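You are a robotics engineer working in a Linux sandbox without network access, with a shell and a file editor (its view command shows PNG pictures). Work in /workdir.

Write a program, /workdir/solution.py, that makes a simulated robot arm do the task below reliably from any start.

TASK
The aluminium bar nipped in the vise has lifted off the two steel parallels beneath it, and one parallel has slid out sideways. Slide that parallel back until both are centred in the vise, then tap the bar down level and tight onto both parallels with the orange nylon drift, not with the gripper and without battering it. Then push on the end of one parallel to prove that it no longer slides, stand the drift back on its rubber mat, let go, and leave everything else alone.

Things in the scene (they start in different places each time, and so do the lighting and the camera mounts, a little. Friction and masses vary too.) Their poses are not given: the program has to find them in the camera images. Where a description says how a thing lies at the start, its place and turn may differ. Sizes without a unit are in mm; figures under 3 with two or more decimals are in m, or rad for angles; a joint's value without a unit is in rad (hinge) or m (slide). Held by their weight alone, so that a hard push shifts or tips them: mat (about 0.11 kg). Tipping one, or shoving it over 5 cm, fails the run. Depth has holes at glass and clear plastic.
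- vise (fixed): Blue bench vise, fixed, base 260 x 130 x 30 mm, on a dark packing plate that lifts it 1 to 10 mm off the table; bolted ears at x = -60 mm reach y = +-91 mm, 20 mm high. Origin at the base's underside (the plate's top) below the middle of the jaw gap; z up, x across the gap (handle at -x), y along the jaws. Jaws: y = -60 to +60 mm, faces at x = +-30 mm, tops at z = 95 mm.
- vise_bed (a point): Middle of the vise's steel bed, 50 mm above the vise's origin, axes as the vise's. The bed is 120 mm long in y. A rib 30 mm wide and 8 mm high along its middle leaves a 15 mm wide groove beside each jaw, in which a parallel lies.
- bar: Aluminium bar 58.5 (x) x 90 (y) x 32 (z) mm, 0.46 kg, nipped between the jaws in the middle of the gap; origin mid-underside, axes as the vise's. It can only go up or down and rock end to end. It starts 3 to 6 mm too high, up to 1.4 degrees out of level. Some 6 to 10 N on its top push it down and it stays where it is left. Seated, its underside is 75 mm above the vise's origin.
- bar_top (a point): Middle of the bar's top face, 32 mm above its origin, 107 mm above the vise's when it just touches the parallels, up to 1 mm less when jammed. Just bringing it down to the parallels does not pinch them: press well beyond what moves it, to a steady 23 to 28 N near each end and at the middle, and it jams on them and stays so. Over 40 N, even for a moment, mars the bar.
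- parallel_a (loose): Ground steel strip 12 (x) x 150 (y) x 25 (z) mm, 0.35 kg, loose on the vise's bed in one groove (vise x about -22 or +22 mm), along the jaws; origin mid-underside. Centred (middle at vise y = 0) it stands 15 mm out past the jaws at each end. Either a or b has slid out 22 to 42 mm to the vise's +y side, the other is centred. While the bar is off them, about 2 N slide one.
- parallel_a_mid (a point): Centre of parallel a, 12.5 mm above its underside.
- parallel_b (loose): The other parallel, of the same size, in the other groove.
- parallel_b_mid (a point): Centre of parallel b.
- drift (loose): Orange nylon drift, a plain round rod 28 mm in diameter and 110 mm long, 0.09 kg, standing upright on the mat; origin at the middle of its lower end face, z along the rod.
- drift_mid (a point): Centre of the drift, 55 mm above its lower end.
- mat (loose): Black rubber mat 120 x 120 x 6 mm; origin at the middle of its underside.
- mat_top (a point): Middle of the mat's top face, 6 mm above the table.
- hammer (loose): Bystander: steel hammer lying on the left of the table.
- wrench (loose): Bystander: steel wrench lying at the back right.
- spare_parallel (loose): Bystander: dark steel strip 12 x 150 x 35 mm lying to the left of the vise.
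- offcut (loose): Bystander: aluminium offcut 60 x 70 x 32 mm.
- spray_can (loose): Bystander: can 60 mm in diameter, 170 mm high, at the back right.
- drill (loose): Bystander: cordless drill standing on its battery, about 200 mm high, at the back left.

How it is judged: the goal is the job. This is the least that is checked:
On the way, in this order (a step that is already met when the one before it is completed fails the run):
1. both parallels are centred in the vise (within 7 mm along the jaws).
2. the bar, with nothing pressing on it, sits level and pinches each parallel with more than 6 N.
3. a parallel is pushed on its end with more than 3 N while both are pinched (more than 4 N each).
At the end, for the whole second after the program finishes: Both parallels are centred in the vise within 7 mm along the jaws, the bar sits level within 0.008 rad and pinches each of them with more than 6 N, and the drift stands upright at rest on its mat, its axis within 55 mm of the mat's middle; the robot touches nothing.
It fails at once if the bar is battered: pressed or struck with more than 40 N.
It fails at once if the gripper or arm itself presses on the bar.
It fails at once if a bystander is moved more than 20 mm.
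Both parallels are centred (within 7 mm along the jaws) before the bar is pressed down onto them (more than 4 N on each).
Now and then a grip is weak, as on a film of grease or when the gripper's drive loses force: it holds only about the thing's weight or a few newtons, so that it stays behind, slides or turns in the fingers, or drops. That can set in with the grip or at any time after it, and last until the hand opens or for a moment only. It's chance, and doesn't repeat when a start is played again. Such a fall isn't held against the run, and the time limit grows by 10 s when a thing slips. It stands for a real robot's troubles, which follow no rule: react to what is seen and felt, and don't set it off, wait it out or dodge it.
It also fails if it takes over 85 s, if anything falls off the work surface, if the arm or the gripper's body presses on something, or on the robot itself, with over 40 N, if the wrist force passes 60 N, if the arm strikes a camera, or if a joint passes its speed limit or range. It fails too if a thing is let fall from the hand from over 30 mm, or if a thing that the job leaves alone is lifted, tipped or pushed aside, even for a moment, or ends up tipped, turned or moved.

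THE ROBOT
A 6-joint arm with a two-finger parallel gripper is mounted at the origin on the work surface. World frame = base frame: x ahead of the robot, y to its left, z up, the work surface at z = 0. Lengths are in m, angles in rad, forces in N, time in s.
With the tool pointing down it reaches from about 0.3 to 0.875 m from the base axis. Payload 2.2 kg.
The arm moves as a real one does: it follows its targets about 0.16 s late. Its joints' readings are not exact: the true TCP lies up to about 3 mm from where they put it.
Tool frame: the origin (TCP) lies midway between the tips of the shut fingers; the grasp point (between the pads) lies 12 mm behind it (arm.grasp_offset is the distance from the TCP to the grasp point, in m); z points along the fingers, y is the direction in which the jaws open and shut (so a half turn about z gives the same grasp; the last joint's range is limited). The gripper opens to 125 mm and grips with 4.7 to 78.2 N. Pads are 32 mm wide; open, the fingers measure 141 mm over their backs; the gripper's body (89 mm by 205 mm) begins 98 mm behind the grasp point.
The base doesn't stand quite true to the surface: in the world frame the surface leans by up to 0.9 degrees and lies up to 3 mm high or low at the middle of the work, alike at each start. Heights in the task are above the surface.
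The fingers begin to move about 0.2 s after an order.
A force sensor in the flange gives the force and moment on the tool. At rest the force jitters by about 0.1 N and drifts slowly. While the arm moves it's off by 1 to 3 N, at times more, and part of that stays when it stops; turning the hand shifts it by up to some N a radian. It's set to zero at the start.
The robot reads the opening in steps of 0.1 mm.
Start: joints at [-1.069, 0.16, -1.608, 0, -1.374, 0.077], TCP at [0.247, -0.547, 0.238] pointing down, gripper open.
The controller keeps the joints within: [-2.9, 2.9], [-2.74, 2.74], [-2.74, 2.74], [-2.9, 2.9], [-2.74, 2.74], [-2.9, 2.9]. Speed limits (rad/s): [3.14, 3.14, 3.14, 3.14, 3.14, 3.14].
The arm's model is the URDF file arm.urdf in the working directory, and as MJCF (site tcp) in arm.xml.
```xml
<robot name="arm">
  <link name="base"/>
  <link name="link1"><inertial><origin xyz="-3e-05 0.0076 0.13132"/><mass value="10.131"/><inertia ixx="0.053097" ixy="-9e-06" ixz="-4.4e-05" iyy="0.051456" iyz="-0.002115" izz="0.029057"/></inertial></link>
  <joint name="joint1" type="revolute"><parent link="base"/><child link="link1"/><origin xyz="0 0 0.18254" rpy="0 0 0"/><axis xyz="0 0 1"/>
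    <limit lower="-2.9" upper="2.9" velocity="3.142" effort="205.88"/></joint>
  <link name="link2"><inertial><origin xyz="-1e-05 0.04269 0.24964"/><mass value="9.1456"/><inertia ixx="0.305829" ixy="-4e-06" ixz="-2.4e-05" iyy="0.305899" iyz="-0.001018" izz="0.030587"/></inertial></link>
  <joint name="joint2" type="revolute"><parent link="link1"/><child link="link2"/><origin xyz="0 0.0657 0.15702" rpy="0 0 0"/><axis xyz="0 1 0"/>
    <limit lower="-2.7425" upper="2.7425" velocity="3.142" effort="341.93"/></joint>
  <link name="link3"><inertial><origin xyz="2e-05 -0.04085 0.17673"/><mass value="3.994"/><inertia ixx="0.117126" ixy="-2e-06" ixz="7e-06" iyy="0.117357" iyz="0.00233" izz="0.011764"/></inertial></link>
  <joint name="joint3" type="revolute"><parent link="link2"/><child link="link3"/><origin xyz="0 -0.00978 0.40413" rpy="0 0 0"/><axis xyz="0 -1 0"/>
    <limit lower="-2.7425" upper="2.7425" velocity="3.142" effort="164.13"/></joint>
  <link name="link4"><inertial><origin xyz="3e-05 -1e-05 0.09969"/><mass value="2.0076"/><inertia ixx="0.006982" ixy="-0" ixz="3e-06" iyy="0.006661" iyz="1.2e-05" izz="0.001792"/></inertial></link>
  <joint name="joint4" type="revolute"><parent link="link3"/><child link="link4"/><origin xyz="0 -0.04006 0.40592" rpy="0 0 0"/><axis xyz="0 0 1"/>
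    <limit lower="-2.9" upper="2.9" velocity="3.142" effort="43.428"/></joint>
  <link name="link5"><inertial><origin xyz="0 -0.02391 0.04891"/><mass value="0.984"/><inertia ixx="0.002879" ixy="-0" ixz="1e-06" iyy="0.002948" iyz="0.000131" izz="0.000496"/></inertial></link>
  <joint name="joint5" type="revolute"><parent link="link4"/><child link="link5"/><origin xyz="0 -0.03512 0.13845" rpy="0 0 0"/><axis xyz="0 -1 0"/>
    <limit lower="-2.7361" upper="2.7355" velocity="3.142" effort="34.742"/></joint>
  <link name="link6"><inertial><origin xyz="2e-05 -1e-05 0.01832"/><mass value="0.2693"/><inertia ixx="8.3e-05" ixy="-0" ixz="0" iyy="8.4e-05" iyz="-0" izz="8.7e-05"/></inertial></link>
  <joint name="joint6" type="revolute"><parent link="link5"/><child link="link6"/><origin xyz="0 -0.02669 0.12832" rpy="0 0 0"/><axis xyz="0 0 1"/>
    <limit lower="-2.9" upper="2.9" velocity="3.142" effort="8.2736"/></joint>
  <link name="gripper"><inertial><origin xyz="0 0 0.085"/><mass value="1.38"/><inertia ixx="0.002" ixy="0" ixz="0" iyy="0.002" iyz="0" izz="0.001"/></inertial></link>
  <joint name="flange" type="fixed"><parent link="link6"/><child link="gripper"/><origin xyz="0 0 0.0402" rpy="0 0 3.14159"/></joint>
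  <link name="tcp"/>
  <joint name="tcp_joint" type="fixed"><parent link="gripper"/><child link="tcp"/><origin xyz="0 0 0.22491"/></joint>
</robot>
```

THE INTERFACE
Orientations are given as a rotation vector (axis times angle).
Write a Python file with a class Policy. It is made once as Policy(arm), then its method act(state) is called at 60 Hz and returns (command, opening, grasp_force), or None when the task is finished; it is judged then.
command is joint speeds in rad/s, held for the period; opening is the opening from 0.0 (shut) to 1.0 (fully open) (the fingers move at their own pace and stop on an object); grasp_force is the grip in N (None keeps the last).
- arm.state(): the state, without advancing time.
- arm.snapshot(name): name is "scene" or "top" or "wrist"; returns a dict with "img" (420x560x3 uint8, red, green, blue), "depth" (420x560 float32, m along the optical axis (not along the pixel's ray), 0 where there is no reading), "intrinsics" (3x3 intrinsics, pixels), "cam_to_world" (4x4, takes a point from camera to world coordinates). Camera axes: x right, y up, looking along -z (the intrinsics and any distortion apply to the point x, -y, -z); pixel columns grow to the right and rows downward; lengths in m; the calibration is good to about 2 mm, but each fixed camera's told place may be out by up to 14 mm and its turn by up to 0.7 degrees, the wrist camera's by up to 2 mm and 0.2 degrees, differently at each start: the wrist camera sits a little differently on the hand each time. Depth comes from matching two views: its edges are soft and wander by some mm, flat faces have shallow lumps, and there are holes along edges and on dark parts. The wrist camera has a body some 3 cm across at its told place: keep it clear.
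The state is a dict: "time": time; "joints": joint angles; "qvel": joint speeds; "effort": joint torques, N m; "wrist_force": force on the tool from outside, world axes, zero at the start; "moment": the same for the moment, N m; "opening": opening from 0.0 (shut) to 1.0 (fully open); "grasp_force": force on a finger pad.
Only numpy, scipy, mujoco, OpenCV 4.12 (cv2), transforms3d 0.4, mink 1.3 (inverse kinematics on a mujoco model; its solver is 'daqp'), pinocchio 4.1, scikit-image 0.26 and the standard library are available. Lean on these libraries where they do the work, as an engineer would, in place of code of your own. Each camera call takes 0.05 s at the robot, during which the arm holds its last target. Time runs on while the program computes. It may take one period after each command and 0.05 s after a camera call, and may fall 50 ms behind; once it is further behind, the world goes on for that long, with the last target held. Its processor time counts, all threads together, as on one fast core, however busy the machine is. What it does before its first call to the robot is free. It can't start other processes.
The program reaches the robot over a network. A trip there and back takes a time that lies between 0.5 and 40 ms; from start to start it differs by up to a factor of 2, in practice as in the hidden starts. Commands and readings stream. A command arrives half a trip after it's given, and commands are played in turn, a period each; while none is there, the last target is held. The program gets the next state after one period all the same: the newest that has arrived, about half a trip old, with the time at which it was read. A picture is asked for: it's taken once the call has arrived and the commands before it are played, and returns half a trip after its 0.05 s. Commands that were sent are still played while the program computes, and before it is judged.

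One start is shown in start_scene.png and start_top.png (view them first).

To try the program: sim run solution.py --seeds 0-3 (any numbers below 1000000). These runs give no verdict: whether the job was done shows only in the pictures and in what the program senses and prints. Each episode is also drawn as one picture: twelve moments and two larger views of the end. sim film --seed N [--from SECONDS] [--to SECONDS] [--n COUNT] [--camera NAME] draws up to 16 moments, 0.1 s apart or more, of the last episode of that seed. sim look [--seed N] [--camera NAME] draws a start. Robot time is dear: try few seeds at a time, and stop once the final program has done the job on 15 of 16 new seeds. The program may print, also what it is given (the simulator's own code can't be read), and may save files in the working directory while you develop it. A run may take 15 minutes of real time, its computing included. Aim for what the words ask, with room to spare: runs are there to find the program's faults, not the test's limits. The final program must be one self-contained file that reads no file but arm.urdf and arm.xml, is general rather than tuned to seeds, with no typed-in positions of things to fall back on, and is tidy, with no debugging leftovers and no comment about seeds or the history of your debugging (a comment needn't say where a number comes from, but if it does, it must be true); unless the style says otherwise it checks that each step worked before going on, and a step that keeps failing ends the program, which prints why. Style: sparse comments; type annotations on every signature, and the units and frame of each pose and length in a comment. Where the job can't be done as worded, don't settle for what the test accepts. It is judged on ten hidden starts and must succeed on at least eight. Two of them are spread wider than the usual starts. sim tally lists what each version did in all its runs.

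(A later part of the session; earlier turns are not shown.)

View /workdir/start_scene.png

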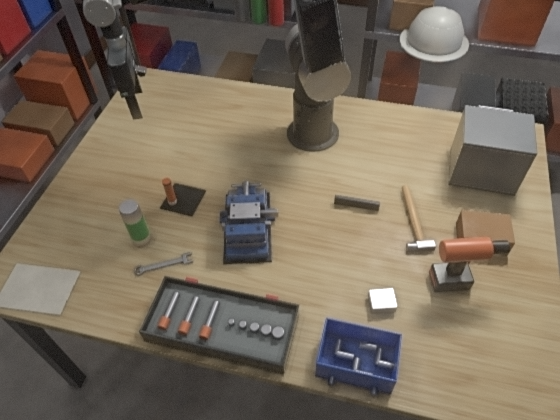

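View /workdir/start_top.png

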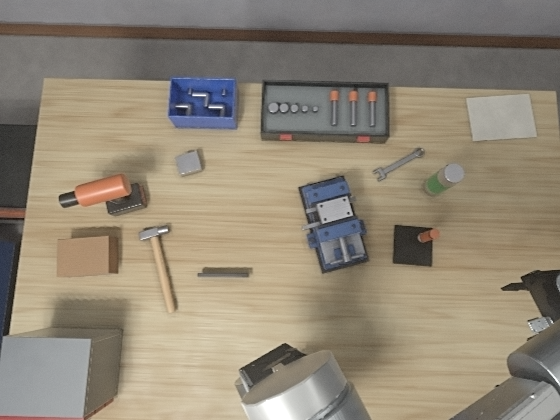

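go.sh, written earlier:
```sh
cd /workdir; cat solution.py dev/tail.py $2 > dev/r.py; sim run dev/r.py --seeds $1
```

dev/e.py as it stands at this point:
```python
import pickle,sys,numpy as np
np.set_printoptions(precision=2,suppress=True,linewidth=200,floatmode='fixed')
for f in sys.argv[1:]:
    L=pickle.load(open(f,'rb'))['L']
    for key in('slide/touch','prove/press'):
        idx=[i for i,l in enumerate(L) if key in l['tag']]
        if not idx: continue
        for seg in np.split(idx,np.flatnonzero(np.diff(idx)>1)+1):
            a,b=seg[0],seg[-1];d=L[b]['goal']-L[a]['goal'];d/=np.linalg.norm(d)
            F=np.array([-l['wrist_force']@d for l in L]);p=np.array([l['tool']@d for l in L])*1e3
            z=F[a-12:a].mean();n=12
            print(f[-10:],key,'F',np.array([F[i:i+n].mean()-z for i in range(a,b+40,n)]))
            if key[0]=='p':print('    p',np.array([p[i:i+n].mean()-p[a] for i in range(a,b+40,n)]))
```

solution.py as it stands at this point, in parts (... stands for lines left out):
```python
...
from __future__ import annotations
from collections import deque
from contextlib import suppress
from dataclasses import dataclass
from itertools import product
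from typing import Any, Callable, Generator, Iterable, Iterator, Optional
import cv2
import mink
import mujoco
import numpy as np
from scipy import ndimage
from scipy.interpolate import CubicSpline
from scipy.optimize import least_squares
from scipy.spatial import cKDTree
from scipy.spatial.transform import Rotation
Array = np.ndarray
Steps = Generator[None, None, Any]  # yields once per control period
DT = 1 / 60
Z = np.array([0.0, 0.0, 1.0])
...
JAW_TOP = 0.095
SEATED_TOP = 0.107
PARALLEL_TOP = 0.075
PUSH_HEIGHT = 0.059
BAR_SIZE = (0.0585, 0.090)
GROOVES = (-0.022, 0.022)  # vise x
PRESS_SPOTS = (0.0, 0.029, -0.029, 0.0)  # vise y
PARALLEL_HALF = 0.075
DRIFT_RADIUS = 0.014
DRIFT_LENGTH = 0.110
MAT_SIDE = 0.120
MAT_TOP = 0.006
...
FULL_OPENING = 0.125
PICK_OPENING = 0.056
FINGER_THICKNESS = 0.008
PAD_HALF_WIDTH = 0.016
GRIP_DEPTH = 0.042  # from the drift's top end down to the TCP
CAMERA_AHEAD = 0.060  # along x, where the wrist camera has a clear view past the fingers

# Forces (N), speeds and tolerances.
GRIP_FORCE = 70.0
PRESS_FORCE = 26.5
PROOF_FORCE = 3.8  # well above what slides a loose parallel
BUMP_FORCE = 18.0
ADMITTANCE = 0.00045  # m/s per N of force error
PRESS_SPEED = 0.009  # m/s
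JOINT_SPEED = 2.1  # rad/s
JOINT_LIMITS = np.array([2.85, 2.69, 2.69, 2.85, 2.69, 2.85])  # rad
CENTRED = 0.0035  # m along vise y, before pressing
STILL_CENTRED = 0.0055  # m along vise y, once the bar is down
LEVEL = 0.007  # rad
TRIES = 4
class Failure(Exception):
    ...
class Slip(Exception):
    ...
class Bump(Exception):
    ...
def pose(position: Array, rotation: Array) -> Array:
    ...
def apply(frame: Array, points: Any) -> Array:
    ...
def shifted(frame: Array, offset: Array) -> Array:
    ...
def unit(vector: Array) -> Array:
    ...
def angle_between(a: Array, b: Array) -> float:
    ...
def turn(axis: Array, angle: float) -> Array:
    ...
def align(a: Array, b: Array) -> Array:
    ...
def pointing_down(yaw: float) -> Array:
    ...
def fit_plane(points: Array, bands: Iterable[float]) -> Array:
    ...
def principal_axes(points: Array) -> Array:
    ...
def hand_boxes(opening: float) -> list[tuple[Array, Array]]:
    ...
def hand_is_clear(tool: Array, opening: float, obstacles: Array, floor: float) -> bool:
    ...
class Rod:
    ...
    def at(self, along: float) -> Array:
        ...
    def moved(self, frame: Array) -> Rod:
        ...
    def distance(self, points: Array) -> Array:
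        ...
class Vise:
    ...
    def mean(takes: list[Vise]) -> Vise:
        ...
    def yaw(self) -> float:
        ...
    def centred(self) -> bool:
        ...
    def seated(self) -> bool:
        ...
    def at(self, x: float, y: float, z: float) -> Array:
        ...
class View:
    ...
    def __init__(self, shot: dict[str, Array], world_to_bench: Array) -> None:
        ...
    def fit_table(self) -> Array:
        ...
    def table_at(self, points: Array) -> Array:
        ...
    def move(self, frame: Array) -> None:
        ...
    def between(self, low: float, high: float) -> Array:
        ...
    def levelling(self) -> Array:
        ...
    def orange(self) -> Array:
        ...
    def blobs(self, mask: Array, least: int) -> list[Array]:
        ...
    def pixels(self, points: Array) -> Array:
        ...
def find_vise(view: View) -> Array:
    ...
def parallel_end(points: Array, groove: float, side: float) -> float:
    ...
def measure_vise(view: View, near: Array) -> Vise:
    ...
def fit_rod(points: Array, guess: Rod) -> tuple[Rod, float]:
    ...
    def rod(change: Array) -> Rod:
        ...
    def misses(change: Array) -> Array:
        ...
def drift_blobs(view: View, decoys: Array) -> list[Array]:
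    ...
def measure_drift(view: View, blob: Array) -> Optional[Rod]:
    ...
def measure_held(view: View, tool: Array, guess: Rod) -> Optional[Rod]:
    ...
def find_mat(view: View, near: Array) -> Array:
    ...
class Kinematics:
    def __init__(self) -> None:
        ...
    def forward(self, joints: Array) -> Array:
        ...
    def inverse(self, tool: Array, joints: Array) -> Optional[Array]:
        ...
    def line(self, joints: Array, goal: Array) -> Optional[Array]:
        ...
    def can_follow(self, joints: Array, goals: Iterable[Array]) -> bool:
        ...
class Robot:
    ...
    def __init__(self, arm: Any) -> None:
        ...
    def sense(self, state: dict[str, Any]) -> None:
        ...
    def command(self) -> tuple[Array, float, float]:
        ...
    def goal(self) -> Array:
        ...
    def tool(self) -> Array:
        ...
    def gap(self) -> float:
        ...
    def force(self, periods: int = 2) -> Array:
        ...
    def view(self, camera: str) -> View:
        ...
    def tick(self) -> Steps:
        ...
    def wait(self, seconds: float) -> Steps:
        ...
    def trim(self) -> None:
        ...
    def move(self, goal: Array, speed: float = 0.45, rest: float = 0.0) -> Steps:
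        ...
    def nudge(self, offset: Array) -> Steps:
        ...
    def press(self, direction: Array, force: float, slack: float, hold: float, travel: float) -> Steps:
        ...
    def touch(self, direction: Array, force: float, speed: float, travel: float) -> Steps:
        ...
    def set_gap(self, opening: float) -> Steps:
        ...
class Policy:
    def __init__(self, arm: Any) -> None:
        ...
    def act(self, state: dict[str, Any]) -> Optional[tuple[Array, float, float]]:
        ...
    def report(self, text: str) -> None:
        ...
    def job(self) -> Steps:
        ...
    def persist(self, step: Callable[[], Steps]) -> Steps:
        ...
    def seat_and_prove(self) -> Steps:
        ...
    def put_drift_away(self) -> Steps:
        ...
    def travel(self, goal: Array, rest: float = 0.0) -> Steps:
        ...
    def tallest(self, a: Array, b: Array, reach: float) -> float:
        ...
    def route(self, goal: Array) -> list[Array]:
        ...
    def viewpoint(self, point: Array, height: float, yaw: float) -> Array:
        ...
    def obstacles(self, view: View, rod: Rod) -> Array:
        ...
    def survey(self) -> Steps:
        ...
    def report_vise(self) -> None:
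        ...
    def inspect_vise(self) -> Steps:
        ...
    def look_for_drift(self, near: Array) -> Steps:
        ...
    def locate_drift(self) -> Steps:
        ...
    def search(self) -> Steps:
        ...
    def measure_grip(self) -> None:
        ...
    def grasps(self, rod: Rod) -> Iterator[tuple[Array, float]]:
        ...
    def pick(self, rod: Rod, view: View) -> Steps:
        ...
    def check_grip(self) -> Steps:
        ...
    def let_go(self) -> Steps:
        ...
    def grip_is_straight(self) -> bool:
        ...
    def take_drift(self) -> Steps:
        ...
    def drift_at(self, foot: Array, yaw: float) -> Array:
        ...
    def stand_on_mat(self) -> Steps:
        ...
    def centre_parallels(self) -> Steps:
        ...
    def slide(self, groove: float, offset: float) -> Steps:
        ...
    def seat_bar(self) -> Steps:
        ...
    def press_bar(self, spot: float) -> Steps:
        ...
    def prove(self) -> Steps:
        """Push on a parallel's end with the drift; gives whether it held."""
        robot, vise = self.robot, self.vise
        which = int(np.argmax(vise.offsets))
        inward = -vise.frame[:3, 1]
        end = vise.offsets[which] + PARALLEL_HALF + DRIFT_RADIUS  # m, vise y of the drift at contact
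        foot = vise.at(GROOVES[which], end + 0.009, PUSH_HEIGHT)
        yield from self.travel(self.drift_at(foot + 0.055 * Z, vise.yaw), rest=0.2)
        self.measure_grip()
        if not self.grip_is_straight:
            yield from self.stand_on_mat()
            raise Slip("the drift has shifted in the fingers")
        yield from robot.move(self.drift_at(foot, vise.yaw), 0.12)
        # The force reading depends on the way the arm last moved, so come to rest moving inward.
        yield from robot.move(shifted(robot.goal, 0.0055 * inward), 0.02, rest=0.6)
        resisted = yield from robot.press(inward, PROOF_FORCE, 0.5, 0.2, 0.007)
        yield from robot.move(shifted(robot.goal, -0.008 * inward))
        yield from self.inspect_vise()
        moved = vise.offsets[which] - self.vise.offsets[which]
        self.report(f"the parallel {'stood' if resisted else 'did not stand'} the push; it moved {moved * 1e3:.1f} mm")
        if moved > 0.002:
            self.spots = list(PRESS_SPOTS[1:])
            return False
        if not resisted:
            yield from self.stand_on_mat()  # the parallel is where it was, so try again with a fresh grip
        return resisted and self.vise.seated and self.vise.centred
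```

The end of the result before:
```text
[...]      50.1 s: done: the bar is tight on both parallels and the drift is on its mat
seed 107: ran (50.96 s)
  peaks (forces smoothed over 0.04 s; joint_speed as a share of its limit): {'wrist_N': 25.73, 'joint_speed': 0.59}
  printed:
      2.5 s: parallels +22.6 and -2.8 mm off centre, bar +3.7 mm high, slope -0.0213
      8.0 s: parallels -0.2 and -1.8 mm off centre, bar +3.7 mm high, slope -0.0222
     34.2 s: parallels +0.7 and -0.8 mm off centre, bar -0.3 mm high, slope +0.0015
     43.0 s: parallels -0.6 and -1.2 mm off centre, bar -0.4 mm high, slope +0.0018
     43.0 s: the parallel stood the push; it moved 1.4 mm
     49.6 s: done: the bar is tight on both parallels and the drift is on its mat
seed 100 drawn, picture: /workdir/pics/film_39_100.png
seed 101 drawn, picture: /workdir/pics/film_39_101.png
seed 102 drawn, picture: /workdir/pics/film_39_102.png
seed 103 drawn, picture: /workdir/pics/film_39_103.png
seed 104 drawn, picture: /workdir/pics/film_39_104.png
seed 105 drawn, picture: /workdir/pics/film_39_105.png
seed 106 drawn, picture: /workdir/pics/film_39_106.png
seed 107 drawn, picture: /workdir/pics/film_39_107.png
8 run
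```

```bash
cd /workdir; sed -i 's/robot.press(inward, PROOF_FORCE, 0.5, 0.2, 0.007)/robot.press(inward, PROOF_FORCE, 0.35, 0.05, 0.007)/; s/^PROOF_FORCE = 3.8 /PROOF_FORCE = 3.5 /' solution.py
cat > dev/e2.py <<'E'
import pickle,sys,numpy as np
np.set_printoptions(precision=2,suppress=True,linewidth=220,floatmode='fixed')
for f in sys.argv[1:]:
    L=pickle.load(open(f,'rb'))['L'];idx=[i for i,l in enumerate(L) if 'prove/press' in l['tag']]
    for seg in np.split(idx,np.flatnonzero(np.diff(idx)>1)+1):
        a,b=seg[0],seg[-1];d=L[b]['goal']-L[a]['goal'];d/=np.linalg.norm(d)
        F=np.array([-l['wrist_force']@d for l in L]);p=np.array([l['tool']@d for l in L])*1e3;g=np.array([l['goal']@d for l in L])*1e3
        z=F[a-20:a].mean();c=next(i for i in range(a,b) if F[i-7:i+1].mean()-z>1.5);z2=F[c-70:c-40].mean();r=range(b-66,b+24,6)
        print(f[-10:],'rezero %.2f'%(z2-z),'dur',(b-a)/60,'\n F',np.array([F[i:i+6].mean()-z2 for i in r]),'\n p',np.array([p[i:i+6].mean()-p[c] for i in r]),'\n g',np.array([g[i:i+6].mean()-p[c] for i in r]))
E
sh dev/go.sh 100,105,107 | tee out.txt | grep -E "seed.*ran|moved|done|stop|dev"; python dev/e2.py $(grep -o '/workdir/data/r_.*pkl' out.txt)
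```

```text
seed 100: ran (52.62 s, 0.06 s of it while the program computed)
     44.1 s: the parallel stood the push; it moved 1.1 mm
     51.2 s: done: the bar is tight on both parallels and the drift is on its mat
seed 105: ran (51.26 s, 0.07 s of it while the program computed)
     43.2 s: the parallel stood the push; it moved 0.4 mm
     49.8 s: done: the bar is tight on both parallels and the drift is on its mat
seed 107: ran (51.08 s, 0.06 s of it while the program computed)
     43.1 s: the parallel stood the push; it moved 0.5 mm
     49.7 s: done: the bar is tight on both parallels and the drift is on its mat
1f13cb.pkl rezero -0.12 dur 3.783333333333333 
 F [0.99 1.10 1.34 1.76 2.14 2.33 2.54 2.64 2.82 2.92 3.28 3.45 3.64 0.99 0.40] 
 p [-0.11 -0.06 -0.03  0.00  0.03  0.06  0.09  0.12  0.13  0.16  0.17  0.19  0.21 -0.25 -2.43] 
 g [ 0.66  0.77  0.88  0.97  1.04  1.10  1.15  1.19  1.22  1.25  1.27  0.33 -5.13 -6.73 -6.73]
c3cbf0.pkl rezero 0.01 dur 2.466666666666667 
 F [0.40 0.80 1.04 1.42 1.84 2.11 2.40 2.61 2.87 2.99 3.26 3.68 3.97 1.14 0.25] 
 p [-0.14 -0.10 -0.06 -0.02  0.01  0.04  0.07  0.10  0.13  0.16  0.18  0.22  0.24 -0.19 -2.39] 
 g [ 0.55  0.68  0.79  0.90  0.98  1.05  1.11  1.15  1.19  1.21  1.23  0.29 -5.17 -6.77 -6.77]
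3dd961.pkl rezero 0.35 dur 3.3833333333333333 
 F [ 0.37  0.75  1.13  1.39  1.63  1.98  2.12  2.36  2.64  2.91  3.27  3.60  3.30 -0.53 -0.40] 
 p [-0.11 -0.07 -0.03 -0.00  0.04  0.07  0.10  0.12  0.15  0.19  0.22  0.26  0.38 -0.27 -3.25] 
 g [ 0.66  0.78  0.88  0.97  1.06  1.14  1.21  1.26  1.31  1.34  1.36  0.43 -5.04 -6.64 -6.64]
```

```bash
cd /workdir; sed -i 's/robot.press(inward, PROOF_FORCE, 0.35, 0.05, 0.007)/robot.press(inward, PROOF_FORCE, 0.4, 0.08, 0.007)/; s/^PROOF_FORCE = 3.5 .*/PROOF_FORCE = 3.6  # well above what slides a loose parallel; much more would shift a pinched one/; s/the push; it moved {moved \* 1e3:.1f} mm")/the push, seen to move {moved * 1e3:.1f} mm")/' solution.py; awk 'length>120' solution.py; sim run solution.py --seeds 200-207 | grep -v drawn
```

```text
        self.report(f"the parallel {'stood' if resisted else 'did not stand'} the push, seen to move {moved * 1e3:.1f} mm")
seed 200: ran (53.04 s)
  peaks (forces smoothed over 0.04 s; joint_speed as a share of its limit): {'wrist_N': 25.72, 'joint_speed': 0.41}
  printed:
      2.7 s: parallels +30.9 and -2.1 mm off centre, bar +3.7 mm high, slope -0.0224
      8.6 s: parallels +2.0 and -1.9 mm off centre, bar +3.7 mm high, slope -0.0215
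     36.1 s: parallels +2.7 and -0.8 mm off centre, bar -0.4 mm high, slope +0.0005
     44.8 s: parallels +2.0 and -1.2 mm off centre, bar -0.5 mm high, slope +0.0009
     44.8 s: the parallel stood the push, seen to move 0.6 mm
     51.7 s: done: the bar is tight on both parallels and the drift is on its mat
seed 201: ran (52.18 s)
  peaks (forces smoothed over 0.04 s; joint_speed as a share of its limit): {'wrist_N': 25.63, 'joint_speed': 0.6}
  printed:
      2.7 s: parallels +32.1 and +1.6 mm off centre, bar +4.6 mm high, slope -0.0180
      8.6 s: parallels +0.5 and +1.3 mm off centre, bar +4.7 mm high, slope -0.0193
     35.0 s: parallels +0.8 and +1.4 mm off centre, bar -0.4 mm high, slope -0.0009
     43.7 s: parallels +1.2 and +1.4 mm off centre, bar -0.4 mm high, slope -0.0012
     43.7 s: the parallel stood the push, seen to move 0.0 mm
     50.8 s: done: the bar is tight on both parallels and the drift is on its mat
seed 202: ran (51.49 s)
  peaks (forces smoothed over 0.04 s; joint_speed as a share of its limit): {'wrist_N': 26.38, 'joint_speed': 0.58}
  printed:
      2.8 s: parallels +31.1 and -1.4 mm off centre, bar +5.4 mm high, slope +0.0026
      8.6 s: parallels +1.5 and -1.2 mm off centre, bar +5.4 mm high, slope +0.0005
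     34.7 s: parallels +1.0 and -1.6 mm off centre, bar -0.4 mm high, slope +0.0014
     43.6 s: parallels +1.3 and -1.3 mm off centre, bar -0.4 mm high, slope +0.0012
     43.6 s: the parallel stood the push, seen to move -0.2 mm
     50.1 s: done: the bar is tight on both parallels and the drift is on its mat
seed 203: ran (48.68 s)
  peaks (forces smoothed over 0.04 s; joint_speed as a share of its limit): {'wrist_N': 26.21, 'joint_speed': 0.42}
  printed:
      2.3 s: parallels +40.6 and +0.6 mm off centre, bar +3.5 mm high, slope +0.0109
      8.5 s: parallels +0.3 and +0.7 mm off centre, bar +3.5 mm high, slope +0.0098
     32.7 s: parallels +0.2 and +1.0 mm off centre, bar -0.3 mm high, slope +0.0004
     41.1 s: parallels +0.6 and +1.0 mm off centre, bar -0.3 mm high, slope +0.0007
     41.1 s: the parallel stood the push, seen to move 0.1 mm
     47.3 s: done: the bar is tight on both parallels and the drift is on its mat
seed 204: ran (52.09 s)
  peaks (forces smoothed over 0.04 s; joint_speed as a share of its limit): {'wrist_N': 26.07, 'joint_speed': 0.56}
  printed:
      2.8 s: parallels +24.9 and +1.0 mm off centre, bar +3.2 mm high, slope -0.0205
      8.4 s: parallels +1.3 and +1.6 mm off centre, bar +3.2 mm high, slope -0.0217
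     34.7 s: parallels +1.2 and +2.0 mm off centre, bar -0.4 mm high, slope -0.0014
     43.9 s: parallels +2.0 and +2.2 mm off centre, bar -0.4 mm high, slope -0.0012
     43.9 s: the parallel stood the push, seen to move -0.2 mm
     50.7 s: done: the bar is tight on both parallels and the drift is on its mat
seed 205: ran (49.38 s)
  peaks (forces smoothed over 0.04 s; joint_speed as a share of its limit): {'wrist_N': 25.76, 'joint_speed': 0.4}
  printed:
      2.3 s: parallels +24.6 and -0.2 mm off centre, bar +4.9 mm high, slope -0.0019
      7.9 s: parallels +1.5 and -1.0 mm off centre, bar +4.8 mm high, slope -0.0008
     32.9 s: parallels +1.5 and -1.5 mm off centre, bar -0.4 mm high, slope +0.0027
     42.0 s: parallels +1.3 and -1.0 mm off centre, bar -0.4 mm high, slope +0.0018
     42.0 s: the parallel stood the push, seen to move 0.2 mm
     48.0 s: done: the bar is tight on both parallels and the drift is on its mat
seed 206: ran (52.52 s)
  peaks (forces smoothed over 0.04 s; joint_speed as a share of its limit): {'wrist_N': 25.7, 'joint_speed': 0.42}
  printed:
      2.8 s: parallels +24.8 and +1.7 mm off centre, bar +5.8 mm high, slope +0.0194
      8.4 s: parallels +1.0 and +1.0 mm off centre, bar +5.9 mm high, slope +0.0191
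     35.4 s: parallels +0.6 and +0.7 mm off centre, bar -0.4 mm high, slope +0.0015
     44.8 s: parallels +0.6 and +0.6 mm off centre, bar -0.4 mm high, slope -0.0007
     44.8 s: the parallel stood the push, seen to move 0.0 mm
     51.2 s: done: the bar is tight on both parallels and the drift is on its mat
seed 207: ran (50.75 s)
  peaks (forces smoothed over 0.04 s; joint_speed as a share of its limit): {'wrist_N': 25.44, 'joint_speed': 0.56}
  printed:
      2.5 s: parallels +30.8 and -0.4 mm off centre, bar +4.7 mm high, slope +0.0043
      8.4 s: parallels +3.1 and +1.1 mm off centre, bar +4.7 mm high, slope +0.0050
     33.7 s: parallels +2.7 and +1.0 mm off centre, bar -0.5 mm high, slope +0.0008
     43.0 s: parallels +2.5 and +0.8 mm off centre, bar -0.5 mm high, slope +0.0002
     43.0 s: the parallel stood the push, seen to move 0.2 mm
     49.4 s: done: the bar is tight on both parallels and the drift is on its mat
8 run
```

```bash
cd /workdir; python - <<'E'
s=open('solution.py').read()
a='''        self.report(f"the parallel {'stood' if resisted else 'did not stand'} the push, seen to move {moved * 1e3:.1f} mm")
'''
b='''        self.report(f"the parallel {'stood' if resisted else 'did not stand'} the push, "
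                    f"seen to move {moved * 1e3:.1f} mm")
'''
assert a in s;open('solution.py','w').write(s.replace(a,b))
E
sh dev/go.sh 12,15,16 dev/drop.py | grep -v "weak=\|drawn"
```

```bash
cd /workdir; cp $(ls -t pics/film_*_207.png | head -1) m.png
```

View /workdir/m.png

```text
seed 12: ran (61.92 s, 0.1 s of it while the program computed)
  peaks (forces smoothed over 0.04 s; joint_speed as a share of its limit): {'wrist_N': 25.62, 'joint_speed': 0.42}
  printed:
      3.1 s: parallels +25.4 and +1.3 mm off centre, bar +4.7 mm high, slope -0.0197
      8.7 s: parallels +1.4 and +1.5 mm off centre, bar +4.7 mm high, slope -0.0205
     11.2   [dev] pick [ 0.443 -0.292  0.01 ] [0. 0. 1.]
            held [-0.001  0.     0.069] [ 0. -0. -1.]
     14.7   [dev] loosen at [ 0.443 -0.293  0.211]
     15.6 s: the drift has left the fingers
     18.2   [dev] pick [ 0.445 -0.282  0.01 ] [0. 0. 1.]
            held [-0.001  0.     0.068] [ 0. -0. -1.]
     43.4 s: parallels +2.5 and +1.6 mm off centre, bar -0.4 mm high, slope +0.0010
     53.9 s: parallels +2.3 and +1.8 mm off centre, bar -0.4 mm high, slope +0.0017
     53.9 s: the parallel stood the push, seen to move 0.2 mm
     60.5 s: done: the bar is tight on both parallels and the drift is on its mat
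    /workdir/data/r_4340a8.pkl
seed 15: ran (73.72 s, 0.12 s of it while the program computed)
  peaks (forces smoothed over 0.04 s; joint_speed as a share of its limit): {'wrist_N': 25.71, 'joint_speed': 0.65}
  printed:
      2.6 s: parallels +25.5 and -1.1 mm off centre, bar +5.5 mm high, slope +0.0014
      8.2 s: parallels +3.3 and -0.3 mm off centre, bar +5.6 mm high, slope +0.0027
      9.9   [dev] pick [ 0.437 -0.272  0.008] [0. 0. 1.]
            held [-0.001  0.     0.068] [ 0. -0. -1.]
     13.8   [dev] loosen at [ 0.448 -0.23   0.215]
     14.7 s: the drift has left the fingers
     17.5   [dev] pick [ 0.48  -0.102  0.015] [-0.39 -0.92  0.  ]
     22.3   [dev] grip [58.7 -0.2 31.8] [55.7  0.  29.1] [-0.87 -0.   -0.5 ]
            held [0.056 0.    0.029] [-0.87 -0.   -0.5 ]
     30.6 s: parallels +3.5 and -0.1 mm off centre, bar +5.5 mm high, slope +0.0028
     32.4   [dev] pick [ 0.418 -0.29   0.008] [0. 0. 1.]
            held [-0.002  0.     0.068] [ 0. -0. -1.]
     56.0 s: parallels +3.1 and -0.4 mm off centre, bar -0.4 mm high, slope -0.0009
     65.9 s: parallels +3.1 and -0.1 mm off centre, bar -0.4 mm high, slope -0.0010
     65.9 s: the parallel stood the push, seen to move 0.0 mm
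     72.2 s: done: the bar is tight on both parallels and the drift is on its mat
    /workdir/data/r_f7e210.pkl
seed 16: ran (74.26 s, 0.12 s of it while the program computed)
  peaks (forces smoothed over 0.04 s; joint_speed as a share of its limit): {'wrist_N': 25.95, 'joint_speed': 0.64}
  printed:
      2.6 s: parallels +20.8 and -2.4 mm off centre, bar +5.0 mm high, slope -0.0156
      8.1 s: parallels +0.8 and -2.4 mm off centre, bar +5.1 mm high, slope -0.0157
     10.2   [dev] pick [ 0.442 -0.361  0.008] [0. 0. 1.]
            held [-0.001  0.     0.069] [ 0. -0. -1.]
     13.6   [dev] loosen at [ 0.444 -0.363  0.207]
     14.5 s: the drift has left the fingers
     18.9   [dev] pick [ 0.541 -0.481  0.015] [-0.61 -0.79  0.  ]
            held [-0.033 -0.     0.064] [ 0.5   0.   -0.87]
     32.7   [dev] pick [ 0.42  -0.346  0.008] [0. 0. 1.]
            held [-0.002 -0.     0.07 ] [ 0.  0. -1.]
     56.9 s: parallels +1.4 and -2.2 mm off centre, bar -0.4 mm high, slope +0.0040
     66.2 s: parallels +0.7 and -1.2 mm off centre, bar -0.4 mm high, slope +0.0017
     66.2 s: the parallel stood the push, seen to move 0.7 mm
     72.8 s: done: the bar is tight on both parallels and the drift is on its mat
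    /workdir/data/r_72a1a3.pkl
3 run
```

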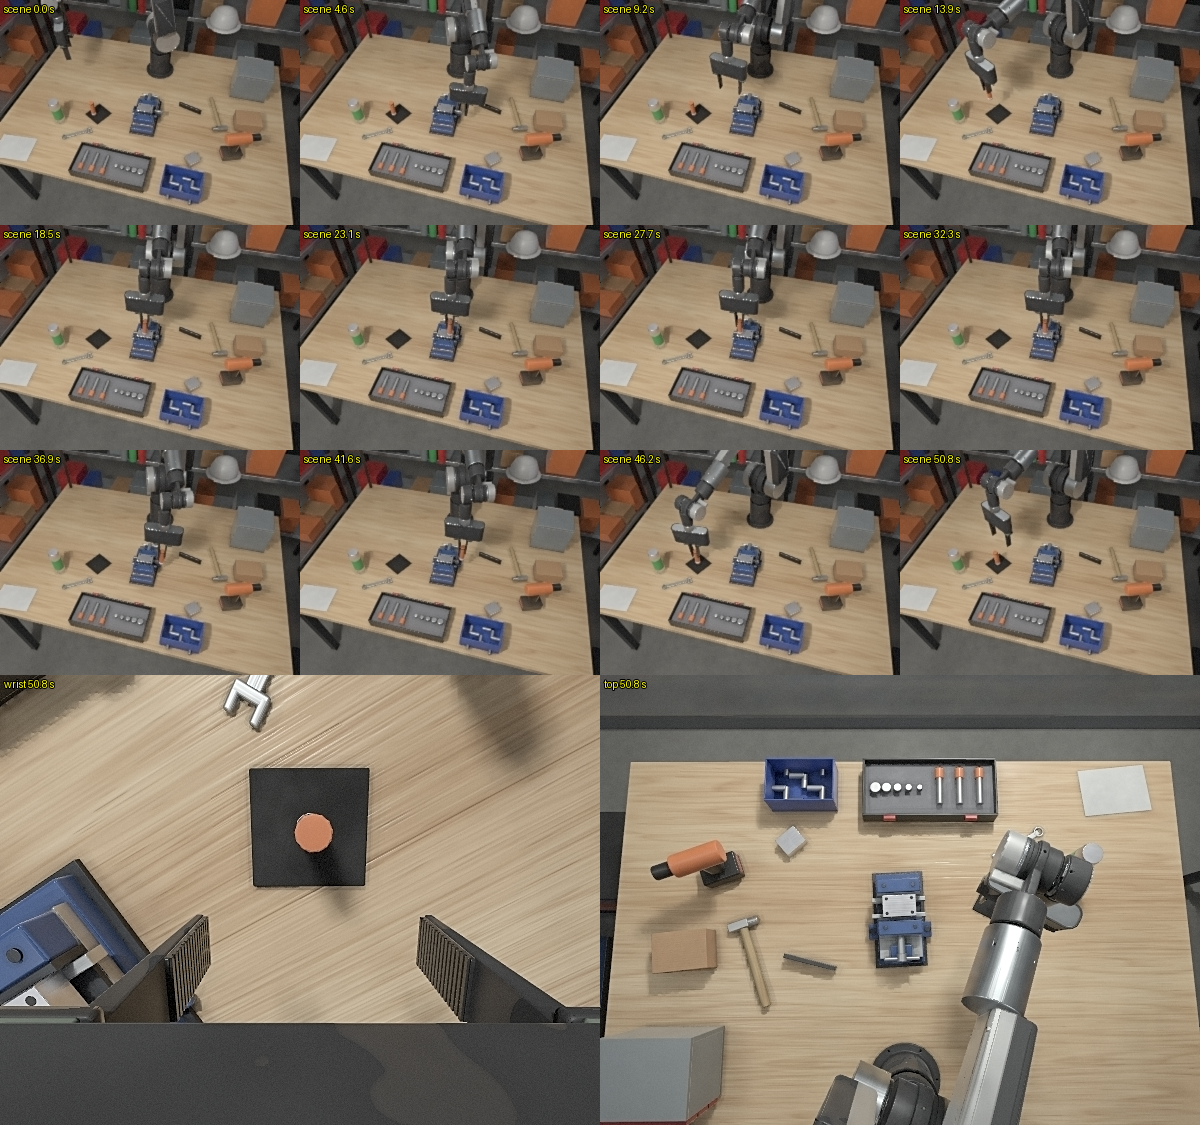

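```bash
cd /workdir; sim run solution.py --seeds 208-215 | grep -v "drawn\|printed"; sim tally | tail -30; sed -n 335,470p solution.py | head -5; grep -n "seed\|debug\|open(" solution.py
```

```text
seed 208: ran (55.13 s)
  peaks (forces smoothed over 0.04 s; joint_speed as a share of its limit): {'wrist_N': 26.32, 'joint_speed': 0.58}
      3.1 s: parallels +37.4 and -1.0 mm off centre, bar +5.7 mm high, slope -0.0219
      9.2 s: parallels -0.8 and -1.0 mm off centre, bar +5.7 mm high, slope -0.0235
     37.6 s: parallels -0.6 and -0.5 mm off centre, bar -0.4 mm high, slope +0.0018
     46.4 s: parallels -0.3 and -1.0 mm off centre, bar -0.4 mm high, slope +0.0018
     46.4 s: the parallel stood the push, seen to move 0.4 mm
     53.8 s: done: the bar is tight on both parallels and the drift is on its mat
seed 209: ran (51.63 s)
  peaks (forces smoothed over 0.04 s; joint_speed as a share of its limit): {'wrist_N': 26.26, 'joint_speed': 0.47}
      2.6 s: parallels +34.9 and -2.3 mm off centre, bar +5.8 mm high, slope -0.0230
      8.7 s: parallels +3.0 and -1.4 mm off centre, bar +5.8 mm high, slope -0.0237
     33.3 s: parallels +3.2 and -1.0 mm off centre, bar -0.4 mm high, slope +0.0007
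     43.3 s: parallels +3.4 and -1.0 mm off centre, bar -0.4 mm high, slope +0.0012
     43.3 s: the parallel stood the push, seen to move -0.3 mm
     50.3 s: done: the bar is tight on both parallels and the drift is on its mat
seed 210: ran (53.5 s)
  peaks (forces smoothed over 0.04 s; joint_speed as a share of its limit): {'wrist_N': 26.04, 'joint_speed': 0.48}
      3.0 s: parallels +33.9 and +2.1 mm off centre, bar +5.8 mm high, slope +0.0197
      9.0 s: parallels -0.0 and +1.9 mm off centre, bar +5.8 mm high, slope +0.0215
     36.0 s: parallels -0.2 and +2.4 mm off centre, bar -0.4 mm high, slope +0.0030
     45.4 s: parallels -0.0 and +1.7 mm off centre, bar -0.4 mm high, slope +0.0029
     45.4 s: the parallel stood the push, seen to move 0.7 mm
     52.1 s: done: the bar is tight on both parallels and the drift is on its mat
seed 211: ran (50.66 s)
  peaks (forces smoothed over 0.04 s; joint_speed as a share of its limit): {'wrist_N': 26.55, 'joint_speed': 0.59}
      2.5 s: parallels +42.1 and -1.5 mm off centre, bar +3.5 mm high, slope +0.0029
      8.8 s: parallels +0.4 and -1.4 mm off centre, bar +3.5 mm high, slope +0.0017
     35.0 s: parallels +0.3 and -1.9 mm off centre, bar -0.4 mm high, slope +0.0021
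     43.1 s: parallels +0.4 and -1.3 mm off centre, bar -0.4 mm high, slope +0.0017
     43.1 s: the parallel stood the push, seen to move -0.1 mm
     49.3 s: done: the bar is tight on both parallels and the drift is on its mat
seed 212: ran (53.59 s)
  peaks (forces smoothed over 0.04 s; joint_speed as a share of its limit): {'wrist_N': 25.85, 'joint_speed': 0.62}
      2.7 s: parallels +24.6 and -0.9 mm off centre, bar +6.0 mm high, slope +0.0048
      8.3 s: parallels +1.7 and -0.9 mm off centre, bar +6.0 mm high, slope +0.0060
     35.8 s: parallels +1.6 and -1.0 mm off centre, bar -0.4 mm high, slope +0.0009
     45.1 s: parallels +1.5 and -1.0 mm off centre, bar -0.4 mm high, slope +0.0020
     45.1 s: the parallel stood the push, seen to move 0.2 mm
     52.2 s: done: the bar is tight on both parallels and the drift is on its mat
seed 213: ran (51.07 s)
  peaks (forces smoothed over 0.04 s; joint_speed as a share of its limit): {'wrist_N': 26.12, 'joint_speed': 0.42}
      2.7 s: parallels +37.6 and -1.1 mm off centre, bar +5.3 mm high, slope -0.0096
      8.8 s: parallels -0.5 and -1.7 mm off centre, bar +5.3 mm high, slope -0.0103
     35.0 s: parallels +0.3 and -1.4 mm off centre, bar -0.5 mm high, slope +0.0001
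     43.6 s: parallels -0.2 and -0.8 mm off centre, bar -0.5 mm high, slope +0.0004
     43.6 s: the parallel stood the push, seen to move 0.5 mm
     49.7 s: done: the bar is tight on both parallels and the drift is on its mat
seed 214: ran (49.77 s)
  peaks (forces smoothed over 0.04 s; joint_speed as a share of its limit): {'wrist_N': 26.26, 'joint_speed': 0.6}
      2.6 s: parallels +38.7 and +0.5 mm off centre, bar +3.6 mm high, slope +0.0223
      8.7 s: parallels -0.7 and +0.2 mm off centre, bar +3.7 mm high, slope +0.0201
     33.4 s: parallels -1.1 and +0.2 mm off centre, bar -0.4 mm high, slope +0.0023
     41.7 s: parallels -1.4 and -0.1 mm off centre, bar -0.4 mm high, slope +0.0028
     41.7 s: the parallel stood the push, seen to move 0.3 mm
     48.4 s: done: the bar is tight on both parallels and the drift is on its mat
seed 215: ran (48.48 s)
  peaks (forces smoothed over 0.04 s; joint_speed as a share of its limit): {'wrist_N': 26.01, 'joint_speed': 0.59}
      2.5 s: parallels +23.3 and +1.6 mm off centre, bar +3.7 mm high, slope -0.0122
      7.9 s: parallels +0.3 and +1.2 mm off centre, bar +3.6 mm high, slope -0.0135
     33.1 s: parallels +0.0 and +1.3 mm off centre, bar -0.4 mm high, slope +0.0017
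     41.3 s: parallels +0.5 and +1.0 mm off centre, bar -0.4 mm high, slope +0.0006
     41.3 s: the parallel stood the push, seen to move 0.3 mm
     47.1 s: done: the bar is tight on both parallels and the drift is on its mat
8 run
versions 1-4: 8 runs
version 5, dev/r.py: 3 runs, on seeds 1-3; peak wrist force 25 N, highest fall 0 mm, largest shift of a thing to be left alone 0 mm
version 6, dev/r.py: 6 runs, on seeds 4-9; peak wrist force 26 N, highest fall 0 mm, largest shift of a thing to be left alone 0 mm
version 7, dev/r.py: 1 runs, on seeds 4; peak wrist force 23 N, highest fall 0 mm, largest shift of a thing to be left alone 0 mm
version 8, dev/r.py: 1 runs, on seeds 4; peak wrist force 26 N, highest fall 0 mm, largest shift of a thing to be left alone 0 mm
version 9, dev/r.py: 4 runs, on seeds 5-6,8-9; peak wrist force 26 N, highest fall 0 mm, largest shift of a thing to be left alone 0 mm
version 10, dev/r.py: 4 runs, on seeds 5-6,10-11; peak wrist force 26 N, highest fall 116 mm, largest shift of a thing to be left alone 0 mm
version 11, dev/r.py: 4 runs, on seeds 11-14; peak wrist force 26 N, highest fall 116 mm, largest shift of a thing to be left alone 0 mm
version 12, solution.py: 8 runs, on seeds 100-107; peak wrist force 27 N, highest fall 0 mm, largest shift of a thing to be left alone 0 mm
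version 13, dev/r.py: 3 runs, on seeds 100,105,107; peak wrist force 26 N, highest fall 0 mm, largest shift of a thing to be left alone 0 mm
version 14, solution.py: 8 runs, on seeds 200-207; peak wrist force 26 N, highest fall 0 mm, largest shift of a thing to be left alone 0 mm
version 15, dev/r.py: 3 runs, on seeds 12,15-16; peak wrist force 26 N, highest fall 102 mm, largest shift of a thing to be left alone 0 mm
version 16, solution.py as it stands: 8 runs, on seeds 208-215; peak wrist force 27 N, highest fall 0 mm, largest shift of a thing to be left alone 0 mm

    change = np.zeros(5)
    for loss in ("soft_l1", "cauchy"):
        change = least_squares(misses, change, loss=loss, f_scale=0.0007, x_scale=0.001, max_nfev=20).x
    best = rod(change)
```

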